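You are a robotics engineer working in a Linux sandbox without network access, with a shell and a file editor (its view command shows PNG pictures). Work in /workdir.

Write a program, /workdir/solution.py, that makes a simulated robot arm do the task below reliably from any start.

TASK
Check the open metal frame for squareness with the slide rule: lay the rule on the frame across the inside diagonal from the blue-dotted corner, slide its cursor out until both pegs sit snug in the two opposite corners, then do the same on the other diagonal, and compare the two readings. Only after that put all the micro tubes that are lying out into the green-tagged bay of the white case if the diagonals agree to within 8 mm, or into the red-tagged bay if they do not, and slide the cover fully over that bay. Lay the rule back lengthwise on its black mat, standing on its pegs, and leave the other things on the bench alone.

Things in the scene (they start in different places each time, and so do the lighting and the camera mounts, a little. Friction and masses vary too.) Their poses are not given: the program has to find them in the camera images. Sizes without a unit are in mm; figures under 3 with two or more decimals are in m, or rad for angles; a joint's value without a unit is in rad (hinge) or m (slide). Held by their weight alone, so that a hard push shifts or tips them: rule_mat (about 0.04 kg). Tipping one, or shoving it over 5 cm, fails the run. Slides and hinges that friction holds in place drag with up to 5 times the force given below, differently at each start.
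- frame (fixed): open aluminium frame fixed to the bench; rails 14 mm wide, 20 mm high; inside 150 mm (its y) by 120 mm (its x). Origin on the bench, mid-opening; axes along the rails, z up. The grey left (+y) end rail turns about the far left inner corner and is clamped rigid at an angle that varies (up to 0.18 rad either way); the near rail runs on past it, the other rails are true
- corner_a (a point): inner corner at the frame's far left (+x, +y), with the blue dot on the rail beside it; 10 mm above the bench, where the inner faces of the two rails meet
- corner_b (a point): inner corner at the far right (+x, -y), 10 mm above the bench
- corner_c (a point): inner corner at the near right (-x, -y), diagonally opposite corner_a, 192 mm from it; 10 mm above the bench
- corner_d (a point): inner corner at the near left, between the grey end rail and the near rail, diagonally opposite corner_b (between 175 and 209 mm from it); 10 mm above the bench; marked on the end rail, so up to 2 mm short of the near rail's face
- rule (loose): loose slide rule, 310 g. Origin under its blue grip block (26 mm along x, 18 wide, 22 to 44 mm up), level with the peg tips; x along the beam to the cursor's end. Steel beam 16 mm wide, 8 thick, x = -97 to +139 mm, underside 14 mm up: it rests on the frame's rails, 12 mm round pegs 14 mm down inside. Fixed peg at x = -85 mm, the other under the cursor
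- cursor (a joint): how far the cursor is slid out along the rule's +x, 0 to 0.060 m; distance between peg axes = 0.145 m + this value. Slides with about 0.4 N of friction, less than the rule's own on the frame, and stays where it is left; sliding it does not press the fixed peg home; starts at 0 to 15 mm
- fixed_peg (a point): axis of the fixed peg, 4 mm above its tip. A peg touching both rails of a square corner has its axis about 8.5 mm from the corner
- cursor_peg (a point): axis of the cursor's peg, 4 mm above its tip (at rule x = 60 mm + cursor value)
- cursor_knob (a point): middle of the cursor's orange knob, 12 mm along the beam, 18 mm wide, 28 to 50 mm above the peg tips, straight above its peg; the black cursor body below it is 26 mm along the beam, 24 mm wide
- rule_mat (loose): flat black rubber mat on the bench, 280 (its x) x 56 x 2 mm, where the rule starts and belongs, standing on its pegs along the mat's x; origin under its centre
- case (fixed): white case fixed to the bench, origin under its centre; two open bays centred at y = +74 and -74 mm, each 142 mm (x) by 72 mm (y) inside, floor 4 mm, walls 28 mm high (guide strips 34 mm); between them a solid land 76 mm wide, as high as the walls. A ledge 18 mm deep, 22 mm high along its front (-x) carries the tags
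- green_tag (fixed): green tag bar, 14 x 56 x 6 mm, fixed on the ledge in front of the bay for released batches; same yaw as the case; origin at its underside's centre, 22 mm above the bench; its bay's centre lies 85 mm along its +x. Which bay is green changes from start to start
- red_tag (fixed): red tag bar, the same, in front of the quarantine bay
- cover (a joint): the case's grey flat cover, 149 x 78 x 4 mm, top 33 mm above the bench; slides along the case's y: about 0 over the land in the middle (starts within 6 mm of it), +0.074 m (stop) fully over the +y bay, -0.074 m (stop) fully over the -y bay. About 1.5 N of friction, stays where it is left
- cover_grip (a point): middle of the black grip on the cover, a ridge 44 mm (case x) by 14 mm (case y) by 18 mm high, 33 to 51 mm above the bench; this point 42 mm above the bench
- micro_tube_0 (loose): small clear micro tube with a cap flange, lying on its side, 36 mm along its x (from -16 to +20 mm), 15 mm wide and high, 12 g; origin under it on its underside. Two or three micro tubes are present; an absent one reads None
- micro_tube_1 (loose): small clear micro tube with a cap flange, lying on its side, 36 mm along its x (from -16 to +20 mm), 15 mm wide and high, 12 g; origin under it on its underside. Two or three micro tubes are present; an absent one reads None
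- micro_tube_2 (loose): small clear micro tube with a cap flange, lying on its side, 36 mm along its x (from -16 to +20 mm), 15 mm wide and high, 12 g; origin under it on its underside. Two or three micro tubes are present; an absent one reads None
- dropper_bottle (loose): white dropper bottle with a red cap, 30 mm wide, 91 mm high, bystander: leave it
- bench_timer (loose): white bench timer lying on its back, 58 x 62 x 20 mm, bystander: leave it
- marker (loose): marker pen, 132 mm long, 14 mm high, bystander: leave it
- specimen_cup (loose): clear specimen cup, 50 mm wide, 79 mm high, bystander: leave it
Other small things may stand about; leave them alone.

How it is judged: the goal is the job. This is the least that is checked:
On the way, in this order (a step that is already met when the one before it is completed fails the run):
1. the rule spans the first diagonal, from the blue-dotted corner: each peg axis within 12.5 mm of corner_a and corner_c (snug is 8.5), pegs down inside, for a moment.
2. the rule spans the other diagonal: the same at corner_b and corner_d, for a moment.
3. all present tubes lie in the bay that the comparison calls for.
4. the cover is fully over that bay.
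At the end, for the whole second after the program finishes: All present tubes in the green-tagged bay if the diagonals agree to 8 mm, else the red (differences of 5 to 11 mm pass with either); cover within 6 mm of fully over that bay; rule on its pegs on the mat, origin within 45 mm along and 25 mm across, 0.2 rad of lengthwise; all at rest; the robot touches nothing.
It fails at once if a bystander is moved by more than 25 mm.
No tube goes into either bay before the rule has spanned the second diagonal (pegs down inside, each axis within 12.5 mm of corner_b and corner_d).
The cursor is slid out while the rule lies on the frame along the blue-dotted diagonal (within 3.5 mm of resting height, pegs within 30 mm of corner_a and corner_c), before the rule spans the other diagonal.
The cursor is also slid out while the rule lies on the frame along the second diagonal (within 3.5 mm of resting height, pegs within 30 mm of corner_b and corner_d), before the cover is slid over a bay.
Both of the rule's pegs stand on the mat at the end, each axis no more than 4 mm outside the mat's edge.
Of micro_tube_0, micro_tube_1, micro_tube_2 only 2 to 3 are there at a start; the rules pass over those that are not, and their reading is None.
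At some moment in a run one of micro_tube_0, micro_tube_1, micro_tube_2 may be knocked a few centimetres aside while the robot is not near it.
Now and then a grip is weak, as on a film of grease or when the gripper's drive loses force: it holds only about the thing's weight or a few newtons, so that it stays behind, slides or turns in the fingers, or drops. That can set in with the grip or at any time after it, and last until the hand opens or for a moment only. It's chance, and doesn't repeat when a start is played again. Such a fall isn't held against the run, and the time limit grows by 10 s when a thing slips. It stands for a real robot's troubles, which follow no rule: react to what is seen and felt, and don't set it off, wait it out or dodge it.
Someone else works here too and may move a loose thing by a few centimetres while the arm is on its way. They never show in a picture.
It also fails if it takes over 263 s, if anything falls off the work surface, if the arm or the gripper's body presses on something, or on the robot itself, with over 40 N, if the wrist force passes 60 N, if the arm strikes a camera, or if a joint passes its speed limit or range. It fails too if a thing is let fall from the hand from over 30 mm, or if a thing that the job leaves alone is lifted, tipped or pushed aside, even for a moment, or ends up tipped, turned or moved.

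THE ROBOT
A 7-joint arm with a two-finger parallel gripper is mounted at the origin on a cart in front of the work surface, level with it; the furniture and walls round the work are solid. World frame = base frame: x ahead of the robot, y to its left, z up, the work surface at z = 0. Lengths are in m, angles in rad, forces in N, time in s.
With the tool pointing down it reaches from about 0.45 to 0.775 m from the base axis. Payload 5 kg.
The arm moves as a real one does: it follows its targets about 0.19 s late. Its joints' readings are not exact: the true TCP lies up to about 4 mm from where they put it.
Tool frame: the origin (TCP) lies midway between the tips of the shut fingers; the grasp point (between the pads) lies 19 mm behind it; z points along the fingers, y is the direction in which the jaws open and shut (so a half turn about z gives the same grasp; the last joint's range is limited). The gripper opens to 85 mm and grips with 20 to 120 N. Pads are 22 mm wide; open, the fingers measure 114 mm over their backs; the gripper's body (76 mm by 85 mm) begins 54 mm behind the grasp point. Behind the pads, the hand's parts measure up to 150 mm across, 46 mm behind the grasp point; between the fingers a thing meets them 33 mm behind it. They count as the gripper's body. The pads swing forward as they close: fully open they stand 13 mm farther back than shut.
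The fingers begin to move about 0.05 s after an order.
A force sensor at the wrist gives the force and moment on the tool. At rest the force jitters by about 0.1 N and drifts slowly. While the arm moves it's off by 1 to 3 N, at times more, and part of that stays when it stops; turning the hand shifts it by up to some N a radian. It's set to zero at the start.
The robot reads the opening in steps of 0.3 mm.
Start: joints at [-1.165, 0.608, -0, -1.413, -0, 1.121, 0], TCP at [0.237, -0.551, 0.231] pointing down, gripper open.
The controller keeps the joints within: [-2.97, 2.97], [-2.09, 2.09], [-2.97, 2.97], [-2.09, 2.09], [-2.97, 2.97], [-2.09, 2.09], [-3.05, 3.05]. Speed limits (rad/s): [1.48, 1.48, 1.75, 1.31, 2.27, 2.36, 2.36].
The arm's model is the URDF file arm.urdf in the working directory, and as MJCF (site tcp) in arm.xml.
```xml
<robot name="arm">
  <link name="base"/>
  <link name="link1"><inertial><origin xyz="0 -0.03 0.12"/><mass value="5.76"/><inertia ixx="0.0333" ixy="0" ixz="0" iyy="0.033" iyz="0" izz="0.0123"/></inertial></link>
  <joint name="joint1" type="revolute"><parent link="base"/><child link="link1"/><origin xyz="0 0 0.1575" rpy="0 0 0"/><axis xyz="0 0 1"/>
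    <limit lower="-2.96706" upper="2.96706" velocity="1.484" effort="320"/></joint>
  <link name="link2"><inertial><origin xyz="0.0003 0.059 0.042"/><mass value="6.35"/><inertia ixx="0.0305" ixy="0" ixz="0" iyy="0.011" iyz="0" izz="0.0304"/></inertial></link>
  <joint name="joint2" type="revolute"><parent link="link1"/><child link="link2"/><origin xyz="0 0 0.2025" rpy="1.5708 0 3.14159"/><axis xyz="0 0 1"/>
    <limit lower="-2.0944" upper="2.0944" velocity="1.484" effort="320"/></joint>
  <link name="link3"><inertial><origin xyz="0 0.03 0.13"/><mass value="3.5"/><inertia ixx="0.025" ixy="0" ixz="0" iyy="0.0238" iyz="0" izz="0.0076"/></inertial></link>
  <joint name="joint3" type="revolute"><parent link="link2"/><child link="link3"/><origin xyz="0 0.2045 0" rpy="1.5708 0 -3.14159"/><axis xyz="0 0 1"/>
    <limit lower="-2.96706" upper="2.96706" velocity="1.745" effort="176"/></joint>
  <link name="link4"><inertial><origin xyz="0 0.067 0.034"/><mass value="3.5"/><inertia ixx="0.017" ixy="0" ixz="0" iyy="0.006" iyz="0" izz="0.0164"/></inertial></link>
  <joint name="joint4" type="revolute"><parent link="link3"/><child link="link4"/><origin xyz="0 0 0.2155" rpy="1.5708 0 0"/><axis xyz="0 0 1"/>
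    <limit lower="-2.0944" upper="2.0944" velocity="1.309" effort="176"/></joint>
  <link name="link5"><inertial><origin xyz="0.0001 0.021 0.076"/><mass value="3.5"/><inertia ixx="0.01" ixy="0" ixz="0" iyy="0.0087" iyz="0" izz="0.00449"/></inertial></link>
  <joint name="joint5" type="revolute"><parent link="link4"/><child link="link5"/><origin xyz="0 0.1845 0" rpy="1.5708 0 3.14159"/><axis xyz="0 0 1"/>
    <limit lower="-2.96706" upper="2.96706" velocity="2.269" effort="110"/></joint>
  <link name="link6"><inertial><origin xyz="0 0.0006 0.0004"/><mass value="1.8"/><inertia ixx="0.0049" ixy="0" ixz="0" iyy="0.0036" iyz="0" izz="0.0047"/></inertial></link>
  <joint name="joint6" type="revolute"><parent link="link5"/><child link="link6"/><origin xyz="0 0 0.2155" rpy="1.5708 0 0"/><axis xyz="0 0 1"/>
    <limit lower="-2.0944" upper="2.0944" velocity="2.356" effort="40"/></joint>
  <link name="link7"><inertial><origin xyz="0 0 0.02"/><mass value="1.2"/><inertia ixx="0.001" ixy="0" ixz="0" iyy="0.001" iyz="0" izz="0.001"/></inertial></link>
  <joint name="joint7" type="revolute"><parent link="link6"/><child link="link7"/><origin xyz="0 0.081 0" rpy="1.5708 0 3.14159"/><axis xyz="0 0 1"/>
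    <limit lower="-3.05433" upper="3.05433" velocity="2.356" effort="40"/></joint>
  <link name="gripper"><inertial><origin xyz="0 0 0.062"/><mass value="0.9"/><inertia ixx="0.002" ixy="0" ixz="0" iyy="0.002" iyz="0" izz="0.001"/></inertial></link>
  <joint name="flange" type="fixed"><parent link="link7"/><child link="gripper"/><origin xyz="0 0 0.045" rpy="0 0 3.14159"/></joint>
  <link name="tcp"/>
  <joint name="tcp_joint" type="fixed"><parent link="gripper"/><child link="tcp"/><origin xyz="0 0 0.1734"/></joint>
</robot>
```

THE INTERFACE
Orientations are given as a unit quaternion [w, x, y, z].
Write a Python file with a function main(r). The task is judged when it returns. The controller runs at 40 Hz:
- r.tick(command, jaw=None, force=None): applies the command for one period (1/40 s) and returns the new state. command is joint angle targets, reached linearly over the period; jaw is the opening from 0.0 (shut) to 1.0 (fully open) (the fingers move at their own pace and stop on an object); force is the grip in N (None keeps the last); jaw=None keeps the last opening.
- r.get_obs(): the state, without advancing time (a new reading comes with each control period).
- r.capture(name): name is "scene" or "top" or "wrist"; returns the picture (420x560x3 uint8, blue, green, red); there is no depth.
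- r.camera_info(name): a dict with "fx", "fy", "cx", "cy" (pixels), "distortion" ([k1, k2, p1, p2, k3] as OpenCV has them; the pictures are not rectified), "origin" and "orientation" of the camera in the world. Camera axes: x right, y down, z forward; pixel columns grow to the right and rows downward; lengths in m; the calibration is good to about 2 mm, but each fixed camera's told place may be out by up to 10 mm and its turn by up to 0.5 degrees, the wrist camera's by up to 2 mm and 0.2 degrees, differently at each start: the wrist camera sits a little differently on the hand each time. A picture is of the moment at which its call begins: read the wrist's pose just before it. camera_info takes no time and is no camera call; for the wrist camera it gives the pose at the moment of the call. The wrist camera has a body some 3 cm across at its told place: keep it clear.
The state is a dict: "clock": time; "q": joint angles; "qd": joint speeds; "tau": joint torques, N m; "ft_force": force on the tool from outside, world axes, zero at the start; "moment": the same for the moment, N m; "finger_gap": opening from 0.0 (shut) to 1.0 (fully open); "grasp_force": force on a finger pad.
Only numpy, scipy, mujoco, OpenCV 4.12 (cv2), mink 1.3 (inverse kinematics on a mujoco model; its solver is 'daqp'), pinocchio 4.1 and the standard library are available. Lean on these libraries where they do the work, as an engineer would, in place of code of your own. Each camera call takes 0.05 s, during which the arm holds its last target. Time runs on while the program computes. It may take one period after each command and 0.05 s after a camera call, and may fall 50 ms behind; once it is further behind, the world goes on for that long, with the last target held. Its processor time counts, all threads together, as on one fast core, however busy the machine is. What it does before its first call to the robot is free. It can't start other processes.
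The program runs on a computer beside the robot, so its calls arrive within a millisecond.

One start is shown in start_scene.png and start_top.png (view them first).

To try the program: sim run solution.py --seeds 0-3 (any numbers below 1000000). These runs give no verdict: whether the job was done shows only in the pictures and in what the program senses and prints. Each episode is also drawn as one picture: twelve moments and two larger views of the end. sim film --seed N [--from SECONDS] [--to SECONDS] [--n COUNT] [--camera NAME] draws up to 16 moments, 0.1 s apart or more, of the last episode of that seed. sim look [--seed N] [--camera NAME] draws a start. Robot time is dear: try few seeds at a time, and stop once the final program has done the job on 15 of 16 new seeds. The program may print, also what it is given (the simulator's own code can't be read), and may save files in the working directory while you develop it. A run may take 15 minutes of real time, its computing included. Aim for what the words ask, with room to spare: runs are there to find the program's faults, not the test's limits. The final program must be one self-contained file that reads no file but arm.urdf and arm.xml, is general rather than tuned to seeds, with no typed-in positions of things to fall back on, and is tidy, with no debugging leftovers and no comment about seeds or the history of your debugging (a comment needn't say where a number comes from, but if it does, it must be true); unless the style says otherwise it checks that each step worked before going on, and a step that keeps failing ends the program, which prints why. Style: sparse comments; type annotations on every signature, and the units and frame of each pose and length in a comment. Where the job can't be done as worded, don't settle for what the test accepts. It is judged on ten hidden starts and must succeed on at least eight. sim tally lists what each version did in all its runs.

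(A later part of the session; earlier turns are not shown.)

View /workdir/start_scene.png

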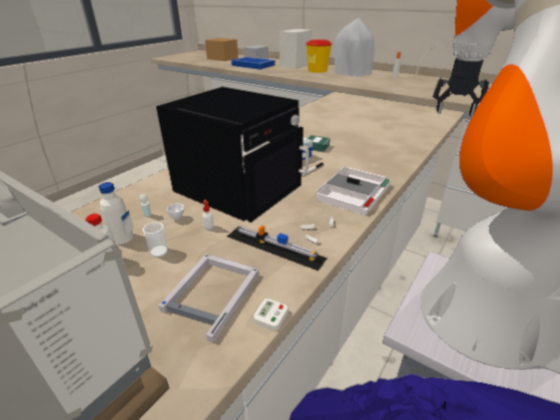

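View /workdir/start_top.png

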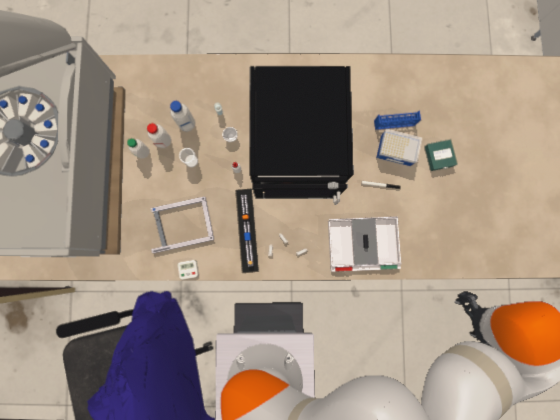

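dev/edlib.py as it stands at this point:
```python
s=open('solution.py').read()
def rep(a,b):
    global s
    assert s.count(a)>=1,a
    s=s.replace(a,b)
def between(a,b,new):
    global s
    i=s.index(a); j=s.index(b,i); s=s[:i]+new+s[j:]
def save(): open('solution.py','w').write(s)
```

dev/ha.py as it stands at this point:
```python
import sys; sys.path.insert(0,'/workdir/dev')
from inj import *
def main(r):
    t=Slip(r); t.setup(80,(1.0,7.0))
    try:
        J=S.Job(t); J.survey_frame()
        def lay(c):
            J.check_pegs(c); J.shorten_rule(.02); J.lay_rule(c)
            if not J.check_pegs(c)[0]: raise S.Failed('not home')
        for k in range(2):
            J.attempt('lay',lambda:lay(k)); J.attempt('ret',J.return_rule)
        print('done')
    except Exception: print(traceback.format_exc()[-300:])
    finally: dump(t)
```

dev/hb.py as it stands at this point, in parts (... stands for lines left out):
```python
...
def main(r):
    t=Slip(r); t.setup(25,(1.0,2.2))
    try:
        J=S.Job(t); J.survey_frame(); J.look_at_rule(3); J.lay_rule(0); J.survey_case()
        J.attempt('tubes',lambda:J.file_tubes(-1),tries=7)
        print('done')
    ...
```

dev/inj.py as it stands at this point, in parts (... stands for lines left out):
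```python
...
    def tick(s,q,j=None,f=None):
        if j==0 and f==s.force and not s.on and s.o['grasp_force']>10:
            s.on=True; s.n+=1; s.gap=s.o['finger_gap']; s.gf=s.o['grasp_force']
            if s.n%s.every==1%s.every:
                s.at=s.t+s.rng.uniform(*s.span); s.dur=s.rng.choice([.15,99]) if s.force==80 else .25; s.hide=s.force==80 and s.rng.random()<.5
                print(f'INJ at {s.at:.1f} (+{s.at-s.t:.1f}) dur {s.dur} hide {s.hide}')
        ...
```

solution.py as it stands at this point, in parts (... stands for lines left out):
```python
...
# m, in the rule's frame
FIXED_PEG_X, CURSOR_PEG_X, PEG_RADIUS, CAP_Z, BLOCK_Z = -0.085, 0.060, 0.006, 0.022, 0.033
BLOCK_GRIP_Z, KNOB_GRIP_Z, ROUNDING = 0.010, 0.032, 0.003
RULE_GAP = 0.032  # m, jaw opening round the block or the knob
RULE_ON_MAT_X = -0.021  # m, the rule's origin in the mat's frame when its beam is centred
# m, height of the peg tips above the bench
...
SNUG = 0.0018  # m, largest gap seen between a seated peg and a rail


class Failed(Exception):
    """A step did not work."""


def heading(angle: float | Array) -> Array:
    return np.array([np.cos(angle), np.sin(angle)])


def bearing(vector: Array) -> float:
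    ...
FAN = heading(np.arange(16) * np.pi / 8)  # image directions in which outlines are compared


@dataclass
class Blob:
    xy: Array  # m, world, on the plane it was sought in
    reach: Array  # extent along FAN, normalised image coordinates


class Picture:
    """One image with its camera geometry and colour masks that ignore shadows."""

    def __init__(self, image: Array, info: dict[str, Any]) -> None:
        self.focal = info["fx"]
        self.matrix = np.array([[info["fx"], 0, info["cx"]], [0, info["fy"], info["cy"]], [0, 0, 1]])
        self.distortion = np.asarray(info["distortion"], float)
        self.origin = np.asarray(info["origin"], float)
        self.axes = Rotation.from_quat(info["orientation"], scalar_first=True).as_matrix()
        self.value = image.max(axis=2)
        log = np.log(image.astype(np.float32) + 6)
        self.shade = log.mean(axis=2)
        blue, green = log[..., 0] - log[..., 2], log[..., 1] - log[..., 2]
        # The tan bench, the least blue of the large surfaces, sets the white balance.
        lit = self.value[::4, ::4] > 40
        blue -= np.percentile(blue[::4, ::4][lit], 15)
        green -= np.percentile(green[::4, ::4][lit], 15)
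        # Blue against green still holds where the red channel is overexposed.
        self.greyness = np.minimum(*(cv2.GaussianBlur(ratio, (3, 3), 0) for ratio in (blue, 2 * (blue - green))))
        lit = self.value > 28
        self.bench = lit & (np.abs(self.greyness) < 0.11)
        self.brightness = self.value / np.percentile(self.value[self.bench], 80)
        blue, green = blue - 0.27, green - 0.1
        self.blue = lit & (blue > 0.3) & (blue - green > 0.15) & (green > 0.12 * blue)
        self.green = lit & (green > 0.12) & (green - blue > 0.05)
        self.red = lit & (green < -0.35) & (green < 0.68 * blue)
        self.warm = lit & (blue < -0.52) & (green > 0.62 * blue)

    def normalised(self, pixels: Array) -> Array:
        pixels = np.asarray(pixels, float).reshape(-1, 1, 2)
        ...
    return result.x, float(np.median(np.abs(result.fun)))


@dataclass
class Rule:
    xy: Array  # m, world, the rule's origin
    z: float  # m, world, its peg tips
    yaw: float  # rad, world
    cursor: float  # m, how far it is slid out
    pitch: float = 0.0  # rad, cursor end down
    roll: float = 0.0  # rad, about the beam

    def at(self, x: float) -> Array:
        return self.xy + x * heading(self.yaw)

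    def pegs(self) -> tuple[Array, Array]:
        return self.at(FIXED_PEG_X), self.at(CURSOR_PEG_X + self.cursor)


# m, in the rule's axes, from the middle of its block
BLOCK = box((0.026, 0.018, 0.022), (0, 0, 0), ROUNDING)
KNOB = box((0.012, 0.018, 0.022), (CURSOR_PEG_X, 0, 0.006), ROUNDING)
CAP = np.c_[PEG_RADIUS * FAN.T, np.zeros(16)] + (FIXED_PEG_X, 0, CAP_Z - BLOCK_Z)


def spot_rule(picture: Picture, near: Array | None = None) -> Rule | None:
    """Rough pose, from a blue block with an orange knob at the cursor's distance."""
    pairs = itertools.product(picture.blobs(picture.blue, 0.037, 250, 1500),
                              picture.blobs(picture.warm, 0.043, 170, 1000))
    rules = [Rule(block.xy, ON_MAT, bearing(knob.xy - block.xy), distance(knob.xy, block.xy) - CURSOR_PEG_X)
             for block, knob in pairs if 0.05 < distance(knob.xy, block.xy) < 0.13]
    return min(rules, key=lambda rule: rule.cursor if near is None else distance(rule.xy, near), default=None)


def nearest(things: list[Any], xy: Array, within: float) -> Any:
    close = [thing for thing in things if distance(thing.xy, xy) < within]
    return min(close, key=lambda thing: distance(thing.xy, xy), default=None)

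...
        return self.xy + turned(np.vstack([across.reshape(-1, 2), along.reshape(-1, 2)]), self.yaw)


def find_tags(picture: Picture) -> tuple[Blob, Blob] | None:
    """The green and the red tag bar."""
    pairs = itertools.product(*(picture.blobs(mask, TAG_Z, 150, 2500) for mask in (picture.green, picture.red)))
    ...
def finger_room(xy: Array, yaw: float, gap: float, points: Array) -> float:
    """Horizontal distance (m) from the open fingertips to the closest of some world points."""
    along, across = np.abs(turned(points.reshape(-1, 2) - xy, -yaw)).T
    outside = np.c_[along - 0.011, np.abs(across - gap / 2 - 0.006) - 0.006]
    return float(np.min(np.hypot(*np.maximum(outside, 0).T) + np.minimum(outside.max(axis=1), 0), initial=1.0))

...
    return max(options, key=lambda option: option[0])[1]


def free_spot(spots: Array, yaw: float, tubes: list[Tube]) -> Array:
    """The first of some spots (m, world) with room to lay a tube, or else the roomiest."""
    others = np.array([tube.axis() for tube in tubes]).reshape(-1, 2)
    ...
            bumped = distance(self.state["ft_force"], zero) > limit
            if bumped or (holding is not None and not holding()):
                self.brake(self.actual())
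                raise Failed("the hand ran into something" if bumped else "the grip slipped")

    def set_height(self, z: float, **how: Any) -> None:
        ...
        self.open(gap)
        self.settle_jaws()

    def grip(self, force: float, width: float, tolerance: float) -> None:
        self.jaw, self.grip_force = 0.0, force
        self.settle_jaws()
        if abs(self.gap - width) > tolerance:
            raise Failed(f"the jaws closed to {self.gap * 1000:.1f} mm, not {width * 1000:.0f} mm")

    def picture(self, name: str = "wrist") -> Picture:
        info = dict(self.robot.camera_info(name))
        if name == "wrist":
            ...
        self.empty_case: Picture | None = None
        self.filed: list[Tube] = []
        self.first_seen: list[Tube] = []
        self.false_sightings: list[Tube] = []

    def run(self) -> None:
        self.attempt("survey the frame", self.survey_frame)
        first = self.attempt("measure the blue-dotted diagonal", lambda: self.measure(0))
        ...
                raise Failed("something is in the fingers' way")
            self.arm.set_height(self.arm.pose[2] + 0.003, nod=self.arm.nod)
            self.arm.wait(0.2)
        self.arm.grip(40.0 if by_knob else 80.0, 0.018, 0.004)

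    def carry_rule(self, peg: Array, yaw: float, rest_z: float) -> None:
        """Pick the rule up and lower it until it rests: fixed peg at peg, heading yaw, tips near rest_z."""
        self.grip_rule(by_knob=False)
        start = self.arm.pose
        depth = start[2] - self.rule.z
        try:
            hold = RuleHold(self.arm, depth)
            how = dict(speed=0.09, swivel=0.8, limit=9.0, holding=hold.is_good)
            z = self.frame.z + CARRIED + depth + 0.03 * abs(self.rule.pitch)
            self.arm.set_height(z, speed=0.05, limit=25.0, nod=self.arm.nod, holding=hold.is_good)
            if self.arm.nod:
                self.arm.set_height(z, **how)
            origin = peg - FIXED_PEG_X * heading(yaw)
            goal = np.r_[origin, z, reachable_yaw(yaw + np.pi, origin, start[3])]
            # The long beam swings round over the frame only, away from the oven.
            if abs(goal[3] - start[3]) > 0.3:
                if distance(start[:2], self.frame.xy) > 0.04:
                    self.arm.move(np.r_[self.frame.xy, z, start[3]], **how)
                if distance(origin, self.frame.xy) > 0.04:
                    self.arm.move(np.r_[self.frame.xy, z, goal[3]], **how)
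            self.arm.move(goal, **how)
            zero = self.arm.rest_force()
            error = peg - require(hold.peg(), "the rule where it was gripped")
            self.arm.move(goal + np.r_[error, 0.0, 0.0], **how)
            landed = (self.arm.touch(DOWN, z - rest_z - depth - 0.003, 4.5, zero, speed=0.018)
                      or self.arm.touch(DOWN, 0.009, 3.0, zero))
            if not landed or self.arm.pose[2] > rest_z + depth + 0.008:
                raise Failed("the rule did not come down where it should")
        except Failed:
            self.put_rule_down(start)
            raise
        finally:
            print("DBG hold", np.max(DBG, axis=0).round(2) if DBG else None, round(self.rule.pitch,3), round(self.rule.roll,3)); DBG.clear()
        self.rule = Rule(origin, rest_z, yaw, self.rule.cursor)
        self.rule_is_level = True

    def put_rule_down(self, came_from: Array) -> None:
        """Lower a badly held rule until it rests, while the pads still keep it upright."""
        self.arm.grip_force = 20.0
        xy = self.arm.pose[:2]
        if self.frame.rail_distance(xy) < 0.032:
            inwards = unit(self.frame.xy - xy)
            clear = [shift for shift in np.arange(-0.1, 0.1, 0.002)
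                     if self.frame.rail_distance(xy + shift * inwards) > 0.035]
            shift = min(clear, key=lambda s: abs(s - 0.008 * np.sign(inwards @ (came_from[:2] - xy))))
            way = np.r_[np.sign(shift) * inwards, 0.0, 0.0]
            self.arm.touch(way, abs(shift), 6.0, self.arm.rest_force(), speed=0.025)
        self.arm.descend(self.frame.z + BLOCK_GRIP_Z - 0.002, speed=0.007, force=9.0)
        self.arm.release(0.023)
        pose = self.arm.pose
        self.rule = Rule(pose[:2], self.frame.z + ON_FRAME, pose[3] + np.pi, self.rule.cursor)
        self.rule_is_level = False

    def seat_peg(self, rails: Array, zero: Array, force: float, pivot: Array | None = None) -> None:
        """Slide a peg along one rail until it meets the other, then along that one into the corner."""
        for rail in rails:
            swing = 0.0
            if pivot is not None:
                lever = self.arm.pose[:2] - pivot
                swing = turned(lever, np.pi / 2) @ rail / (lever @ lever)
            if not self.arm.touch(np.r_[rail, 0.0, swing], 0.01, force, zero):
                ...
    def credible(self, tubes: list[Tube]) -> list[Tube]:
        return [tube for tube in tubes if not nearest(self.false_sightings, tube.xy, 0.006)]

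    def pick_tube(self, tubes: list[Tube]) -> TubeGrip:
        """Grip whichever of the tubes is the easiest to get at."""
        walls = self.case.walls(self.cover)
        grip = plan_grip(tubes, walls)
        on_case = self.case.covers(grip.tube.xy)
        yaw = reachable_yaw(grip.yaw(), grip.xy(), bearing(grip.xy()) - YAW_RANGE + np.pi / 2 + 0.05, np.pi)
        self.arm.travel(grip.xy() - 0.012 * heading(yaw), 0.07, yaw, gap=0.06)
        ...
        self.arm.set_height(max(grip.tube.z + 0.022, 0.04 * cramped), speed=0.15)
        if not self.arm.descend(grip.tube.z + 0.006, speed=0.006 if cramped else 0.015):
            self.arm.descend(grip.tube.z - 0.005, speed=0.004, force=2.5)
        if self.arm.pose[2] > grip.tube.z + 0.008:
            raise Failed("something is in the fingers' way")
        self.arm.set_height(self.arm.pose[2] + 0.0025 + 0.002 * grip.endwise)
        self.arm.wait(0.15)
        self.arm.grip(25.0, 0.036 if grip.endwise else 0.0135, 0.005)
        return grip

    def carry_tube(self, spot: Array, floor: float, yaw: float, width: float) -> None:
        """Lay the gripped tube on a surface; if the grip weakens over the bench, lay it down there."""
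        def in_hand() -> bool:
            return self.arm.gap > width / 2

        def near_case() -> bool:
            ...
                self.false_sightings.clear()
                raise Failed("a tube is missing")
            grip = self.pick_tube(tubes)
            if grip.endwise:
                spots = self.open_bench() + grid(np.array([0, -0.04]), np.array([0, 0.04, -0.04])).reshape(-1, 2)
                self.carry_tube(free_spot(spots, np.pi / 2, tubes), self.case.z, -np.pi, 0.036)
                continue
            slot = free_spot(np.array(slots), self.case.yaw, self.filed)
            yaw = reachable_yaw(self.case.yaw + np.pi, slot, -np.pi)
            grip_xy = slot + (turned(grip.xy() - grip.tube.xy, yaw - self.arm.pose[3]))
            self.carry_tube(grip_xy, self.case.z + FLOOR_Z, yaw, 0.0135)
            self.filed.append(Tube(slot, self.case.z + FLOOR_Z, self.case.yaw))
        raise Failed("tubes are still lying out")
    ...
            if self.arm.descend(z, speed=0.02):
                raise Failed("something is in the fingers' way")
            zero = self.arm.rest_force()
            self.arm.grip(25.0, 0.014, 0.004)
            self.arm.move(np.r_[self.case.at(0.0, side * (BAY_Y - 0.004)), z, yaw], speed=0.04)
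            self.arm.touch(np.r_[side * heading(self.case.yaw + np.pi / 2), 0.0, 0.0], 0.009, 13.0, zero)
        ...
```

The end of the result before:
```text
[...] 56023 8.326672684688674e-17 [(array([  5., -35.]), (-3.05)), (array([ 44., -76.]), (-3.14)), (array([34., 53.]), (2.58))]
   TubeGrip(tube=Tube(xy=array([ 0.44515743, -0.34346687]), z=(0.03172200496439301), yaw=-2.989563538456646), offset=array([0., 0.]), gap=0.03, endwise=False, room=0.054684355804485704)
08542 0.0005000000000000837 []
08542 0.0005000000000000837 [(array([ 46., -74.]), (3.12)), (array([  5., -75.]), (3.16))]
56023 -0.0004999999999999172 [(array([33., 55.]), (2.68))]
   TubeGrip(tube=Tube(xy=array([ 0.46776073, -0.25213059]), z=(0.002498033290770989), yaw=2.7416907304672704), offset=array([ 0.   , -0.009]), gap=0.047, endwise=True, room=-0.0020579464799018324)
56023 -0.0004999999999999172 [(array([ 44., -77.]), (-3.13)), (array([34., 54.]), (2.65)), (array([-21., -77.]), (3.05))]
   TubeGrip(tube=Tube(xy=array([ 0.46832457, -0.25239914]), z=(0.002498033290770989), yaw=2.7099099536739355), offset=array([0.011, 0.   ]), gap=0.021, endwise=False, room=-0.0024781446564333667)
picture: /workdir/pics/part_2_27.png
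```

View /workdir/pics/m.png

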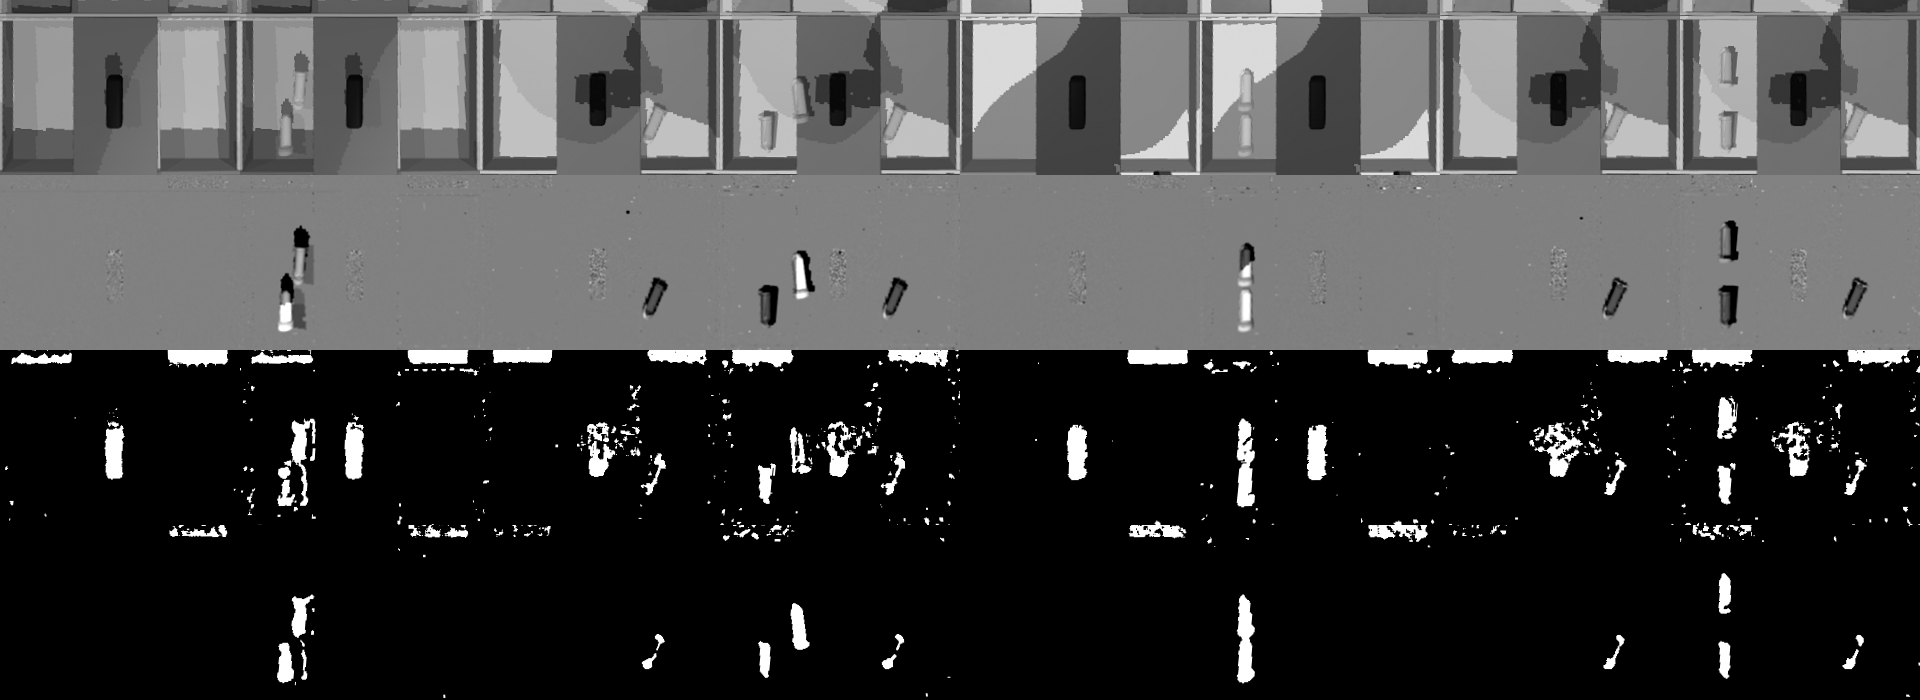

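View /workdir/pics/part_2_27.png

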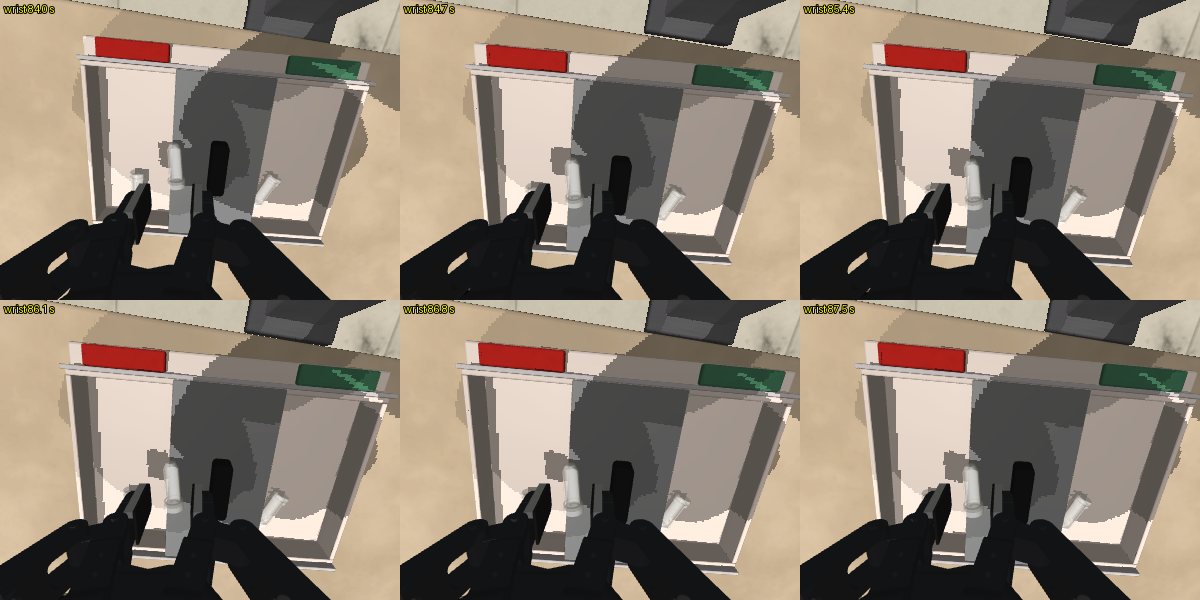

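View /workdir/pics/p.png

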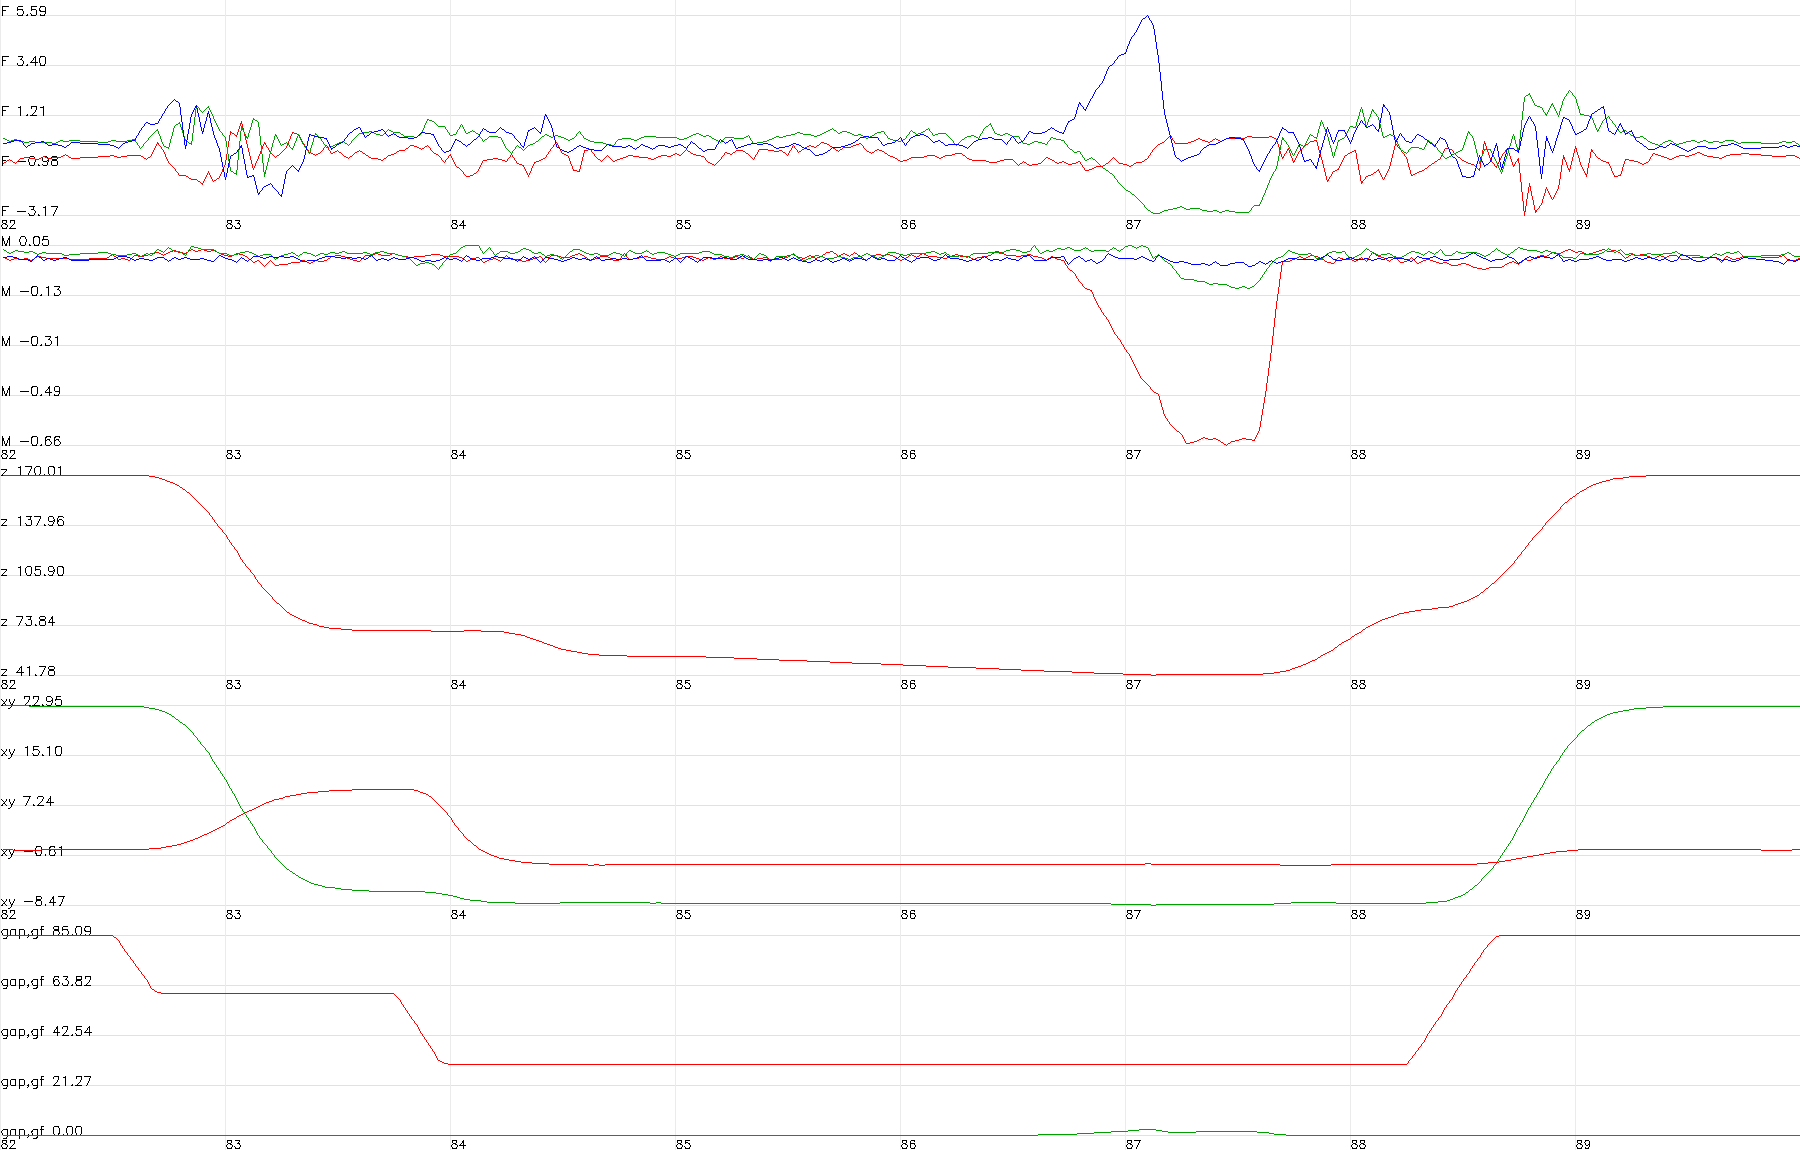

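```bash
cd /workdir; cat > dev/ed10.py <<'E'
from edlib import *
between("    def walls","def find_tags",'''    def obstacles(self, cover: float, z: float) -> Array:
        """Points (m, world) on the edges that stand above a height, with the cover at a travel."""
        lines = [grid(np.linspace(-0.021, 0.021, 11), cover + np.array([-0.005, 0.005]))]
        if z < COVER_Z / 2:
            lines += [grid(np.arange(-0.092, 0.078, 0.004), np.array([-0.112, -0.036, 0.036, 0.112])),
                      grid(np.arange(-0.072, 0.073, 0.004), cover + np.array([-0.037, 0.037])),
                      grid(np.array([-0.073, 0.073]), np.arange(-0.112, 0.113, 0.004))]
        return self.xy + turned(np.vstack([line.reshape(-1, 2) for line in lines]), self.yaw)


''')
rep("np.abs(across - gap / 2 - 0.006) - 0.006]","np.abs(across - gap / 2 - 0.007) - 0.007]")
between("@dataclass\nclass TubeGrip","def free_spot",'''@dataclass
class TubeGrip:
    tube: Tube
    offset: Array  # m, from the tube's middle, along and across it
    slant: float  # rad, of the pads to the tube
    gap: float  # m, jaw opening

    def xy(self) -> Array:
        return self.tube.xy + turned(self.offset, self.tube.yaw)

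    def yaw(self) -> float:
        return self.tube.yaw + self.slant


def plan_grip(tubes: list[Tube], edges: Callable[[float], Array], margin: float) -> TubeGrip:
    """The plainest grip on any of the tubes that leaves the fingers a margin (m), or else the roomiest."""
    axes = np.array([tube.axis() for tube in tubes])
    walls = [edges(tube.z) for tube in tubes]
    options = itertools.product((0, 0.35, -0.35, 0.7, -0.7, np.pi / 2, 1.15, -1.15), (0, 0.004, -0.004, 0.008, -0.008),
                                (0, 0.006, -0.006, 0.011, -0.011), (0.030, 0.022, 0.040, 0.050), range(len(tubes)))
    tried = []
    for slant, across, along, gap, k in options:
        if abs(turned(np.array([along, across]), -slant)[0]) > 0.0115 - 0.003 * abs(slant):
            continue
        grip = TubeGrip(tubes[k], np.array([along, across]), slant, gap)
        room = min(finger_room(grip.xy(), grip.yaw(), gap, axes) - TUBE_RADIUS,
                   finger_room(grip.xy(), grip.yaw(), gap, walls[k]) - 0.002)
        if room >= margin:
            return grip
        tried.append((room, grip))
    return max(tried, key=lambda option: option[0])[1]


''')
between("    def pick_tube","        on_case =",'''    def pick_tube(self, tubes: list[Tube]) -> TubeGrip:
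        """Grip whichever of the tubes is the easiest to get at."""
        grip = plan_grip(tubes, lambda z: self.case.obstacles(self.cover, z), self.finger_margin)
        walls = self.case.obstacles(self.cover, grip.tube.z)
''')
rep("""        if self.arm.pose[2] > grip.tube.z + 0.008:
""","""        if self.arm.pose[2] > grip.tube.z + 0.007:
            self.finger_margin += 0.002
""")
rep("0.0025 + 0.002 * grip.endwise)","0.0005 + 0.07 * grip.gap)")
rep("        self.arm.set_height(self.arm.pose[2] + 0.0005","        # The pads swing forward as they close.\n        self.arm.set_height(self.arm.pose[2] + 0.0005")
rep("        self.arm.grip(25.0, 0.036 if grip.endwise else 0.0135, 0.005)","        self.arm.grip(25.0, 0.008, 0.042)")
rep("self.arm.grip(40.0 if by_knob else 80.0, 0.018, 0.004)","self.arm.grip(40.0 if by_knob else 80.0, *RULE_WIDTHS)")
rep("RULE_GAP =","RULE_WIDTHS = (0.014, 0.022)  # m, range of the jaw opening when shut on the block or the knob\nRULE_GAP =")
rep("self.arm.grip(25.0, 0.014, 0.004)","self.arm.grip(25.0, 0.010, 0.018)")
between("    def grip(self, force","    def picture",'''    def grip(self, force: float, narrowest: float, widest: float) -> None:
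        self.jaw, self.grip_force = 0.0, force
        self.settle_jaws()
        if not narrowest < self.gap < widest:
            raise Failed(f"the jaws closed to an unexpected {self.gap * 1000:.1f} mm")

''')
rep("""    def carry_tube(self, spot: Array, floor: float, yaw: float, width: float) -> None:""","""    def carry_tube(self, spot: Array, floor: float, yaw: float) -> None:""")
rep("self.arm.gap > width / 2","self.arm.gap > 0.007")
rep("            if grip.endwise:\n","            if self.arm.gap > 0.02:  # held by its ends: lay it on the open bench for a better grip\n")
rep(", -np.pi, 0.036)",", -np.pi)"); rep(", yaw, 0.0135)",", yaw)")
rep("            grip_xy = slot + (turned(grip.xy() - grip.tube.xy, yaw - self.arm.pose[3]))\n","            overhang = (grip.tube.xy - grip.xy()) @ heading(self.arm.pose[3])\n")
rep("self.carry_tube(grip_xy,","self.carry_tube(slot - overhang * heading(yaw),")
rep("        self.false_sightings: list[Tube] = []\n","        self.false_sightings: list[Tube] = []\n        self.finger_margin = 0.002  # m\n")
# rule
rep('''class Failed(Exception):
    """A step did not work."""
''','''class Failed(Exception):
    """A step did not work."""


class Slipped(Failed):
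    """The grip weakened, or the thing shifted in it."""
''')
rep('''raise Failed("the hand ran into something" if bumped else "the grip slipped")''','''raise Failed("the hand ran into something") if bumped else Slipped("the grip slipped")''')
rep('''

DBG = []''','''
    def move(self, goal: Array, speed: float = 0.09, limit: float = 9.0, nod: float = 0.0) -> None:
        """Carry the rule, going on after a falter in the grip that has not shifted it."""
        try:
            self.arm.move(goal, speed, 0.8, limit, nod, self.is_good)
        except Slipped:
            self.arm.wait(0.3)
            if not self.arm.grip_is_firm() or self.peg() is None:
                raise
            print("DBG falter", self.arm.state["clock"])
            self.arm.move(goal, speed, 0.8, limit, nod, self.is_good)


DBG = []''')
between("    def carry_rule","    def seat_peg",'''    def carry_rule(self, peg: Array, yaw: float, rest_z: float) -> None:
        """Pick the rule up and lower it until it rests: fixed peg at peg, heading yaw, tips near rest_z."""
        self.grip_rule(by_knob=False)
        start = self.arm.pose
        depth = start[2] - self.rule.z
        z = self.frame.z + CARRIED + depth + 0.03 * abs(self.rule.pitch)
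        origin = peg - FIXED_PEG_X * heading(yaw)
        goal = np.r_[origin, z, reachable_yaw(yaw + np.pi, origin, start[3])]
        try:
            hold = RuleHold(self.arm, depth)
            hold.move(np.r_[start[:2], z, start[3]], speed=0.05, limit=30.0, nod=self.arm.nod)
            if abs(self.arm.nod) > 0.005:
                hold.move(self.arm.pose)
            # The long beam swings round over the frame only, away from the oven.
            for end in (start, goal):
                if abs(goal[3] - start[3]) > 0.3 and distance(end[:2], self.frame.xy) > 0.04:
                    hold.move(np.r_[self.frame.xy, z, end[3]])
            hold.move(goal)
            zero = self.arm.rest_force()
            hold.move(goal + np.r_[peg - require(hold.peg(), "the rule where it was gripped"), 0.0, 0.0])
            landed = (self.arm.touch(DOWN, z - rest_z - depth - 0.003, 4.5, zero, speed=0.018)
                      or self.arm.touch(DOWN, 0.009, 3.0, zero))
            if not landed or self.arm.pose[2] > rest_z + depth + 0.008:
                raise Failed("the rule did not come down where it should")
        except Failed:
            self.put_rule_down()
            raise
        finally:
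            print("DBG hold", np.max(DBG, axis=0).round(2) if DBG else None, round(self.rule.pitch,3), round(self.rule.roll,3)); DBG.clear()
        self.rule = Rule(origin, rest_z, yaw, self.rule.cursor)
        self.rule_is_level = True

    def put_rule_down(self) -> None:
        """Lower a badly held rule until it rests, with the pads close beside it to keep it upright."""
        def lower_and_loosen() -> bool:
            self.arm.grip_force = 20.0
            stopped = self.arm.descend(self.frame.z + BLOCK_GRIP_Z, speed=0.007, force=8.0)
            self.arm.release(0.021)
            return stopped

        xy = self.arm.pose[:2]
        self.rule = Rule(xy, self.frame.z + ON_FRAME, self.arm.pose[3] + np.pi, self.rule.cursor)
        self.rule_is_level = False
        if lower_and_loosen() and self.frame.rail_distance(xy) > 0.03:
            return
        if self.frame.rail_distance(xy) <= 0.03:
            # On or beside a rail it could topple, and the fingers would have no room: grip anew and shift it.
            if self.arm.descend(self.frame.z + BLOCK_GRIP_Z, speed=0.007):
                self.arm.set_height(self.arm.pose[2] + 0.002)
            self.arm.grip(80.0, *RULE_WIDTHS)
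            self.arm.set_height(self.frame.z + RAIL_Z + CARRIED, speed=0.04, limit=35.0)
            inwards = unit(self.frame.xy - xy)
            shift = min((s for s in np.arange(-0.1, 0.1, 0.002) if self.frame.rail_distance(xy + s * inwards) > 0.034),
                        key=abs)
            self.arm.touch(np.r_[np.sign(shift) * inwards, 0.0, 0.0], abs(shift), 6.0, self.arm.rest_force(), 0.03)
            self.rule.xy = self.arm.pose[:2]
            lower_and_loosen()

''')
rep("""        def lower_and_loosen() -> bool:
            self.arm.grip_force = 20.0
            stopped = self.arm.descend(self.frame.z + BLOCK_GRIP_Z, speed=0.007, force=8.0)
            self.arm.release(0.021)
            return stopped
""","""        def lower_and_loosen() -> None:
            self.arm.grip_force = 20.0
            self.arm.descend(self.frame.z + BLOCK_GRIP_Z, speed=0.007, force=8.0)
            self.arm.release(0.021)
""")
rep("""        if lower_and_loosen() and self.frame.rail_distance(xy) > 0.03:
            return
        if self.frame.rail_distance(xy) <= 0.03:""","""        lower_and_loosen()
        if self.frame.rail_distance(xy) < 0.03:""")
rep("""            lower_and_loosen()

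""","""            lower_and_loosen()
        self.arm.release(0.026)

""")
save()
E
python dev/ed10.py; mv dev/log_* dev/old; sed -i "s/J.look_at_rule(3); J.lay_rule(0)/J.attempt('lay',lambda:(J.look_at_rule(3),J.lay_rule(0)))/" dev/hb.py; sed -i 's/(1.0,2.2)/(1.5,2.3)/' dev/hb.py; sed -i 's/(1.0,7.0)/(2.5,6.5)/' dev/ha.py; sed -i 's/            if s.n%s.every==1%s.every:/            if s.t>getattr(s,"last",-99)+(32 if s.force==80 else 28):\n                s.last=s.t/' dev/inj.py
sim run dev/ha.py --seeds 20,23,28,29 | grep -v -e drawn -e "DBG [01]"; sim run dev/hb.py --seeds 24,26,27,30 | grep -v drawn | sed 's/np.float64//g'
```

```text
seed 20: ran (207.63 s, 0.58 s of it while the program computed)
  peaks (forces smoothed over 0.04 s; joint_speed as a share of its limit): {'wrist_N': 19.99, 'joint_speed': 0.72}; upsets: ['micro_tube_0 was moved 26 mm at 1.7 s']
  printed:
    DBG trim [1.09 0.96] skew -0.175 z 0.8
    INJ at 16.6 (+4.3) dur 99.0 hide False
    DBG hold [0.33 0.14] 0.0 0.0
    at 22 s, trying to lay: the grip slipped
    DBG hold [0.31 0.67] -0.084 -0.01
    INJ at 61.4 (+5.3) dur 0.15 hide True
    DBG hold [0.31 0.38] 0.0 0.0
    at 63 s, trying to ret: the hand ran into something
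    DBG hold [0.13 0.45] -0.076 0.002
    DBG mat -0.0195 0.0004 0.003 -5.343589332991547e-07 1.4218902620059567e-06
    INJ at 101.1 (+3.5) dur 0.15 hide False
    DBG hold [13.3   6.47] 0.0 0.0
    at 116 s, trying to lay: the grip slipped
    DBG hold [0.37 0.61] 0.0 0.0
    at 139 s, trying to lay: the rule did not come down where it should
    INJ at 149.7 (+4.6) dur 99.0 hide False
    DBG hold [0.02 0.27] 0.0 0.0
    at 153 s, trying to lay: the rule did not come down where it should
    DBG hold [0.12 0.14] -0.001 -0.011
    INJ at 182.2 (+4.0) dur 0.15 hide False
    DBG hold [8.58 4.71] 0.0 0.0
    at 184 s, trying to ret: the grip slipped
    at 191 s, trying to ret: cannot see the rule
    at 196 s, trying to ret: cannot see the rule
    at 201 s, trying to ret: cannot see the rule
    at 206 s, trying to ret: cannot see the rule
    line 11, in main
        J.attempt('lay',lambda:lay(k)); J.attempt('ret',J.return_rule)
                                        ~~~~~~~~~^^^^^^^^^^^^^^^^^^^^^
      File "/workdir/solution.py", line 787, in attempt
        raise Failed(f"could not {what} in {tries} tries")
    solution.Failed: could not ret in 5 tries
    
    log 21434
seed 23: stopped at 273.01 s: out of time (273.01 s, 0.41 s of it while the program computed)
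  peaks (forces smoothed over 0.04 s; joint_speed as a share of its limit): {'wrist_N': 20.94, 'joint_speed': 0.69}; upsets: ['micro_tube_0 was moved 27 mm at 1.7 s', 'micro_tube_2 knocked at 31.8 s']
  printed:
    DBG trim [1.57 1.58] skew 0.104 z 1.1
    INJ at 16.9 (+4.3) dur 99.0 hide False
    DBG hold [0.25 0.27] 0.0 0.0
    at 22 s, trying to lay: the grip slipped
    DBG hold [0.46 0.24] -0.073 -0.027
    INJ at 60.6 (+4.7) dur 0.15 hide True
    DBG hold [0.2 0.2] 0.0 0.0
    at 63 s, trying to ret: the hand ran into something
    DBG hold None 0.0 0.0
    at 79 s, trying to ret: the grip slipped
    INJ at 95.9 (+2.7) dur 0.15 hide True
    DBG hold [15.52  6.2 ] 0.0 0.0
    at 112 s, trying to ret: the grip slipped
    INJ at 130.1 (+3.7) dur 99.0 hide True
    DBG hold [23.35  7.36] 0.0 0.0
    at 134 s, trying to ret: the grip slipped
    DBG hold [0.23 0.15] -0.043 -0.013
    DBG mat -0.0205 0.0007 -0.004 -6.729536185475026e-07 2.248081972286839e-06
    DBG hold [3.86 0.93] 0.0 0.0
    at 164 s, trying to lay: the grip slipped
    INJ at 175.5 (+5.3) dur 99.0 hide False
    DBG hold [0.18 0.02] 0.0 0.0
    at 181 s, trying to lay: the grip slipped
    DBG hold [0.11 0.24] 0.029 0.032
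    at 201 s, trying to lay: not home
    INJ at 209.7 (+3.3) dur 99.0 hide False
    DBG hold [0.07 0.1 ] -0.0 -0.0
    at 216 s, trying to lay: the peg did not meet the rail
    DBG hold [0.1  0.08] -0.0 0.0
    INJ at 246.4 (+4.3) dur 99.0 hide True
    DBG hold [15.13  3.09] 0.0 0.0
    at 252 s, trying to ret: the grip slipped
    DBG hold [0.18 0.23] -0.094 -0.051
    log 83248
seed 28: ran (185.5 s, 0.42 s of it while the program computed)
  peaks (forces smoothed over 0.04 s; joint_speed as a share of its limit): {'wrist_N': 21.86, 'joint_speed': 0.69}; upsets: ['micro_tube_2 knocked at 29.0 s']
  printed:
    DBG trim [-0.64  0.33] skew -0.159 z -1.2
    INJ at 15.6 (+3.0) dur 0.15 hide False
    DBG hold [18.24 10.04] 0.0 0.0
    at 18 s, trying to lay: the grip slipped
    DBG hold [0.17 0.31] 0.011 -0.019
    INJ at 57.0 (+4.0) dur 99.0 hide False
    DBG hold [0.16 0.35] 0.0 0.0
    at 63 s, trying to ret: the grip slipped
    DBG hold [0.42 0.26] 0.038 0.003
    DBG mat -0.0198 0.0007 0.005 -2.0137274615432487e-07 1.328258835069451e-06
    INJ at 99.6 (+3.0) dur 99.0 hide True
    DBG hold [0.31 0.21] 0.0 0.0
    at 115 s, trying to lay: the hand ran into something
    DBG hold [0.22 0.19] -0.012 -0.022
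    INJ at 153.1 (+6.1) dur 99.0 hide False
    DBG hold [0.33 0.43] 0.0 0.0
    at 167 s, trying to ret: the grip slipped
    DBG hold [0.42 0.34] 0.007 -0.018
    DBG mat -0.0206 0.0005 0.0 1.6624384373136065e-07 2.1436431145732905e-06
    done
    log 49389
seed 29: ran (156.7 s, 0.35 s of it while the program computed)
  peaks (forces smoothed over 0.04 s; joint_speed as a share of its limit): {'wrist_N': 17.51, 'joint_speed': 0.69}; upsets: ['micro_tube_1 knocked at 22.1 s']
  printed:
    DBG trim [1.83 1.03] skew 0.047 z 0.9
    INJ at 15.1 (+2.6) dur 0.15 hide False
    DBG hold [24.42  8.55] 0.0 0.0
    at 17 s, trying to lay: the grip slipped
    DBG hold [0.22 0.29] -0.01 -0.009
    INJ at 57.5 (+5.6) dur 0.15 hide False
    DBG hold [0.   0.15] 0.0 0.0
    at 57 s, trying to ret: the grip slipped
    DBG hold [0.2  0.43] 0.042 -0.055
    DBG mat -0.0208 0.0003 -0.004 -5.120487401517664e-07 1.5933364291278323e-06
    INJ at 95.1 (+4.4) dur 0.15 hide True
    DBG hold [10.09  3.46] 0.0 0.0
    at 94 s, trying to lay: the grip slipped
    DBG hold [0.41 0.27] -0.017 0.005
    INJ at 129.4 (+2.7) dur 99.0 hide True
    DBG hold [10.07  7.14] 0.0 0.0
    at 135 s, trying to ret: the grip slipped
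    DBG hold [0.21 0.43] 0.024 -0.044
    DBG mat -0.0214 0.0008 -0.009 -6.416719947198484e-07 4.972984539630609e-07
    done
    log 70937
4 run
seed 24: stopped at 113.50 s: the force at the wrist passed 60 N (113.5 s, 0.19 s of it while the program computed)
  peaks (forces smoothed over 0.04 s; joint_speed as a share of its limit): {'wrist_N': 60.67, 'joint_speed': 0.7}; upsets: ['micro_tube_0 was moved 35 mm at 1.8 s', 'micro_tube_1 knocked at 28.8 s']
  printed:
    DBG trim [-0.76 -0.81] skew 0.155 z -1.3
    DBG hold [0.35 0.51] -0.0 0.0
    DBG tubes 3 34.9
    INJ at 45.0 (+1.8) dur 0.25 hide False
    at 46 s, trying to tubes: the grip slipped
    DBG case [([34.0, 69.0], (0.003))]
    DBG tubes 2 50.2167
    DBG tubes 1 66.3167
    INJ at 76.5 (+2.1) dur 0.25 hide False
    at 78 s, trying to tubes: the grip slipped
    DBG case [([-3.0, 30.0], (0.032)), ([34.0, 69.0], (0.003)), ([41.0, -76.0], (0.003))]
    DBG tubes 0 81.6167
    DBG case [([-3.0, 30.0], (0.032)), ([34.0, 69.0], (0.003)), ([40.0, -76.0], (0.003))]
    DBG tubes 0 102.125
    DBG case [([-3.0, 30.0], (0.032)), ([-3.0, -76.0], (0.003)), ([40.0, -76.0], (0.003))]
    INJ at 114.7 (+1.7) dur 0.25 hide False
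    log 22401
seed 26: stopped at 77.91 s: the force at the wrist passed 60 N (77.91 s)
  peaks (forces smoothed over 0.04 s; joint_speed as a share of its limit): {'wrist_N': 62.85, 'joint_speed': 0.68}; upsets: ['micro_tube_1 knocked at 64.8 s']
  printed:
    DBG trim [2.47 0.51] skew 0.12 z 0.8
    DBG hold [0.38 0.45] -0.0 0.0
    DBG tubes 2 35.275
    INJ at 45.1 (+1.7) dur 0.25 hide False
    at 46 s, trying to tubes: the grip slipped
    DBG case []
    DBG tubes 2 50.25
    DBG tubes 1 65.825
    INJ at 79.0 (+1.7) dur 0.25 hide False
    log 08542
seed 27: ran (104.4 s, 0.33 s of it while the program computed)
  peaks (forces smoothed over 0.04 s; joint_speed as a share of its limit): {'wrist_N': 18.68, 'joint_speed': 0.7}; upsets: ['micro_tube_0 was moved 32 mm at 1.7 s']
  printed:
    DBG trim [0.58 2.67] skew 0.109 z -0.8
    DBG hold [0.35 0.39] -0.0 0.0
    DBG tubes 3 35.65
    INJ at 44.6 (+2.1) dur 0.25 hide False
    at 45 s, trying to tubes: the grip slipped
    DBG case [([49.0, -98.0], (0.003))]
    DBG tubes 2 49.6083
    DBG tubes 1 66.2583
    INJ at 75.5 (+2.3) dur 0.25 hide False
    at 76 s, trying to tubes: the grip slipped
    DBG case [([49.0, -97.0], (0.003))]
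    DBG tubes 0 80.5083
    DBG case [([49.0, -97.0], (0.003)), ([15.0, -76.0], (0.003))]
    at 83 s, trying to tubes: a tube is missing
    DBG case [([49.0, -97.0], (0.003))]
    DBG tubes 0 85.5583
    DBG case [([49.0, -97.0], (0.003)), ([15.0, -76.0], (0.003))]
    at 88 s, trying to tubes: a tube is missing
    DBG case [([49.0, -97.0], (0.003))]
    DBG tubes 0 90.6167
    DBG case [([50.0, -97.0], (0.003))]
    at 93 s, trying to tubes: a tube is missing
    DBG case [([49.0, -97.0], (0.003)), ([16.0, -76.0], (0.003))]
    DBG tubes 0 95.6667
    DBG case [([49.0, -97.0], (0.003))]
    at 98 s, trying to tubes: a tube is missing
    DBG case [([49.0, -97.0], (0.003)), ([15.0, -76.0], (0.003))]
    DBG tubes 0 100.725
    DBG case [([49.0, -97.0], (0.003))]
    at 103 s, trying to tubes: a tube is missing
     "/workdir/dev/hb.py", line 7, in main
        J.attempt('tubes',lambda:J.file_tubes(-1),tries=7)
        ~~~~~~~~~^^^^^^^^^^^^^^^^^^^^^^^^^^^^^^^^^^^^^^^^^
      File "/workdir/solution.py", line 787, in attempt
        raise Failed(f"could not {what} in {tries} tries")
    solution.Failed: could not tubes in 7 tries
    
    log 56023
seed 30: ran (115.48 s, 0.06 s of it while the program computed)
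  peaks (forces smoothed over 0.04 s; joint_speed as a share of its limit): {'wrist_N': 15.3, 'joint_speed': 0.68}
  printed:
    DBG trim [1.53 0.7 ] skew 0.141 z -0.6
    DBG hold None 0.0 0.0
    at 15 s, trying to lay: the grip slipped
    DBG hold [0.36 0.3 ] -0.006 0.015
    DBG tubes 2 43.225
    INJ at 52.3 (+2.0) dur 0.25 hide False
    at 53 s, trying to tubes: the grip slipped
    DBG case []
    DBG tubes 1 57.6
    DBG tubes 0 73.35
    DBG case []
    at 75 s, trying to tubes: a tube is missing
    DBG case []
    DBG tubes 0 78.35
    DBG case []
    at 80 s, trying to tubes: a tube is missing
    DBG case []
    DBG tubes 0 83.35
    DBG case [([-1.0, 64.0], (0.003))]
    INJ at 97.6 (+1.5) dur 0.25 hide False
    at 97 s, trying to tubes: the grip slipped
    DBG case []
    DBG tubes 0 101.8
    DBG case []
    at 104 s, trying to tubes: a tube is missing
    DBG case []
    DBG tubes 0 106.8
    DBG case []
    at 109 s, trying to tubes: a tube is missing
    DBG case []
    DBG tubes 0 111.8
    DBG case []
    at 114 s, trying to tubes: a tube is missing
     "/workdir/dev/hb.py", line 7, in main
        J.attempt('tubes',lambda:J.file_tubes(-1),tries=7)
        ~~~~~~~~~^^^^^^^^^^^^^^^^^^^^^^^^^^^^^^^^^^^^^^^^^
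      File "/workdir/solution.py", line 787, in attempt
        raise Failed(f"could not {what} in {tries} tries")
    solution.Failed: could not tubes in 7 tries
    
    log 94073
4 run
```

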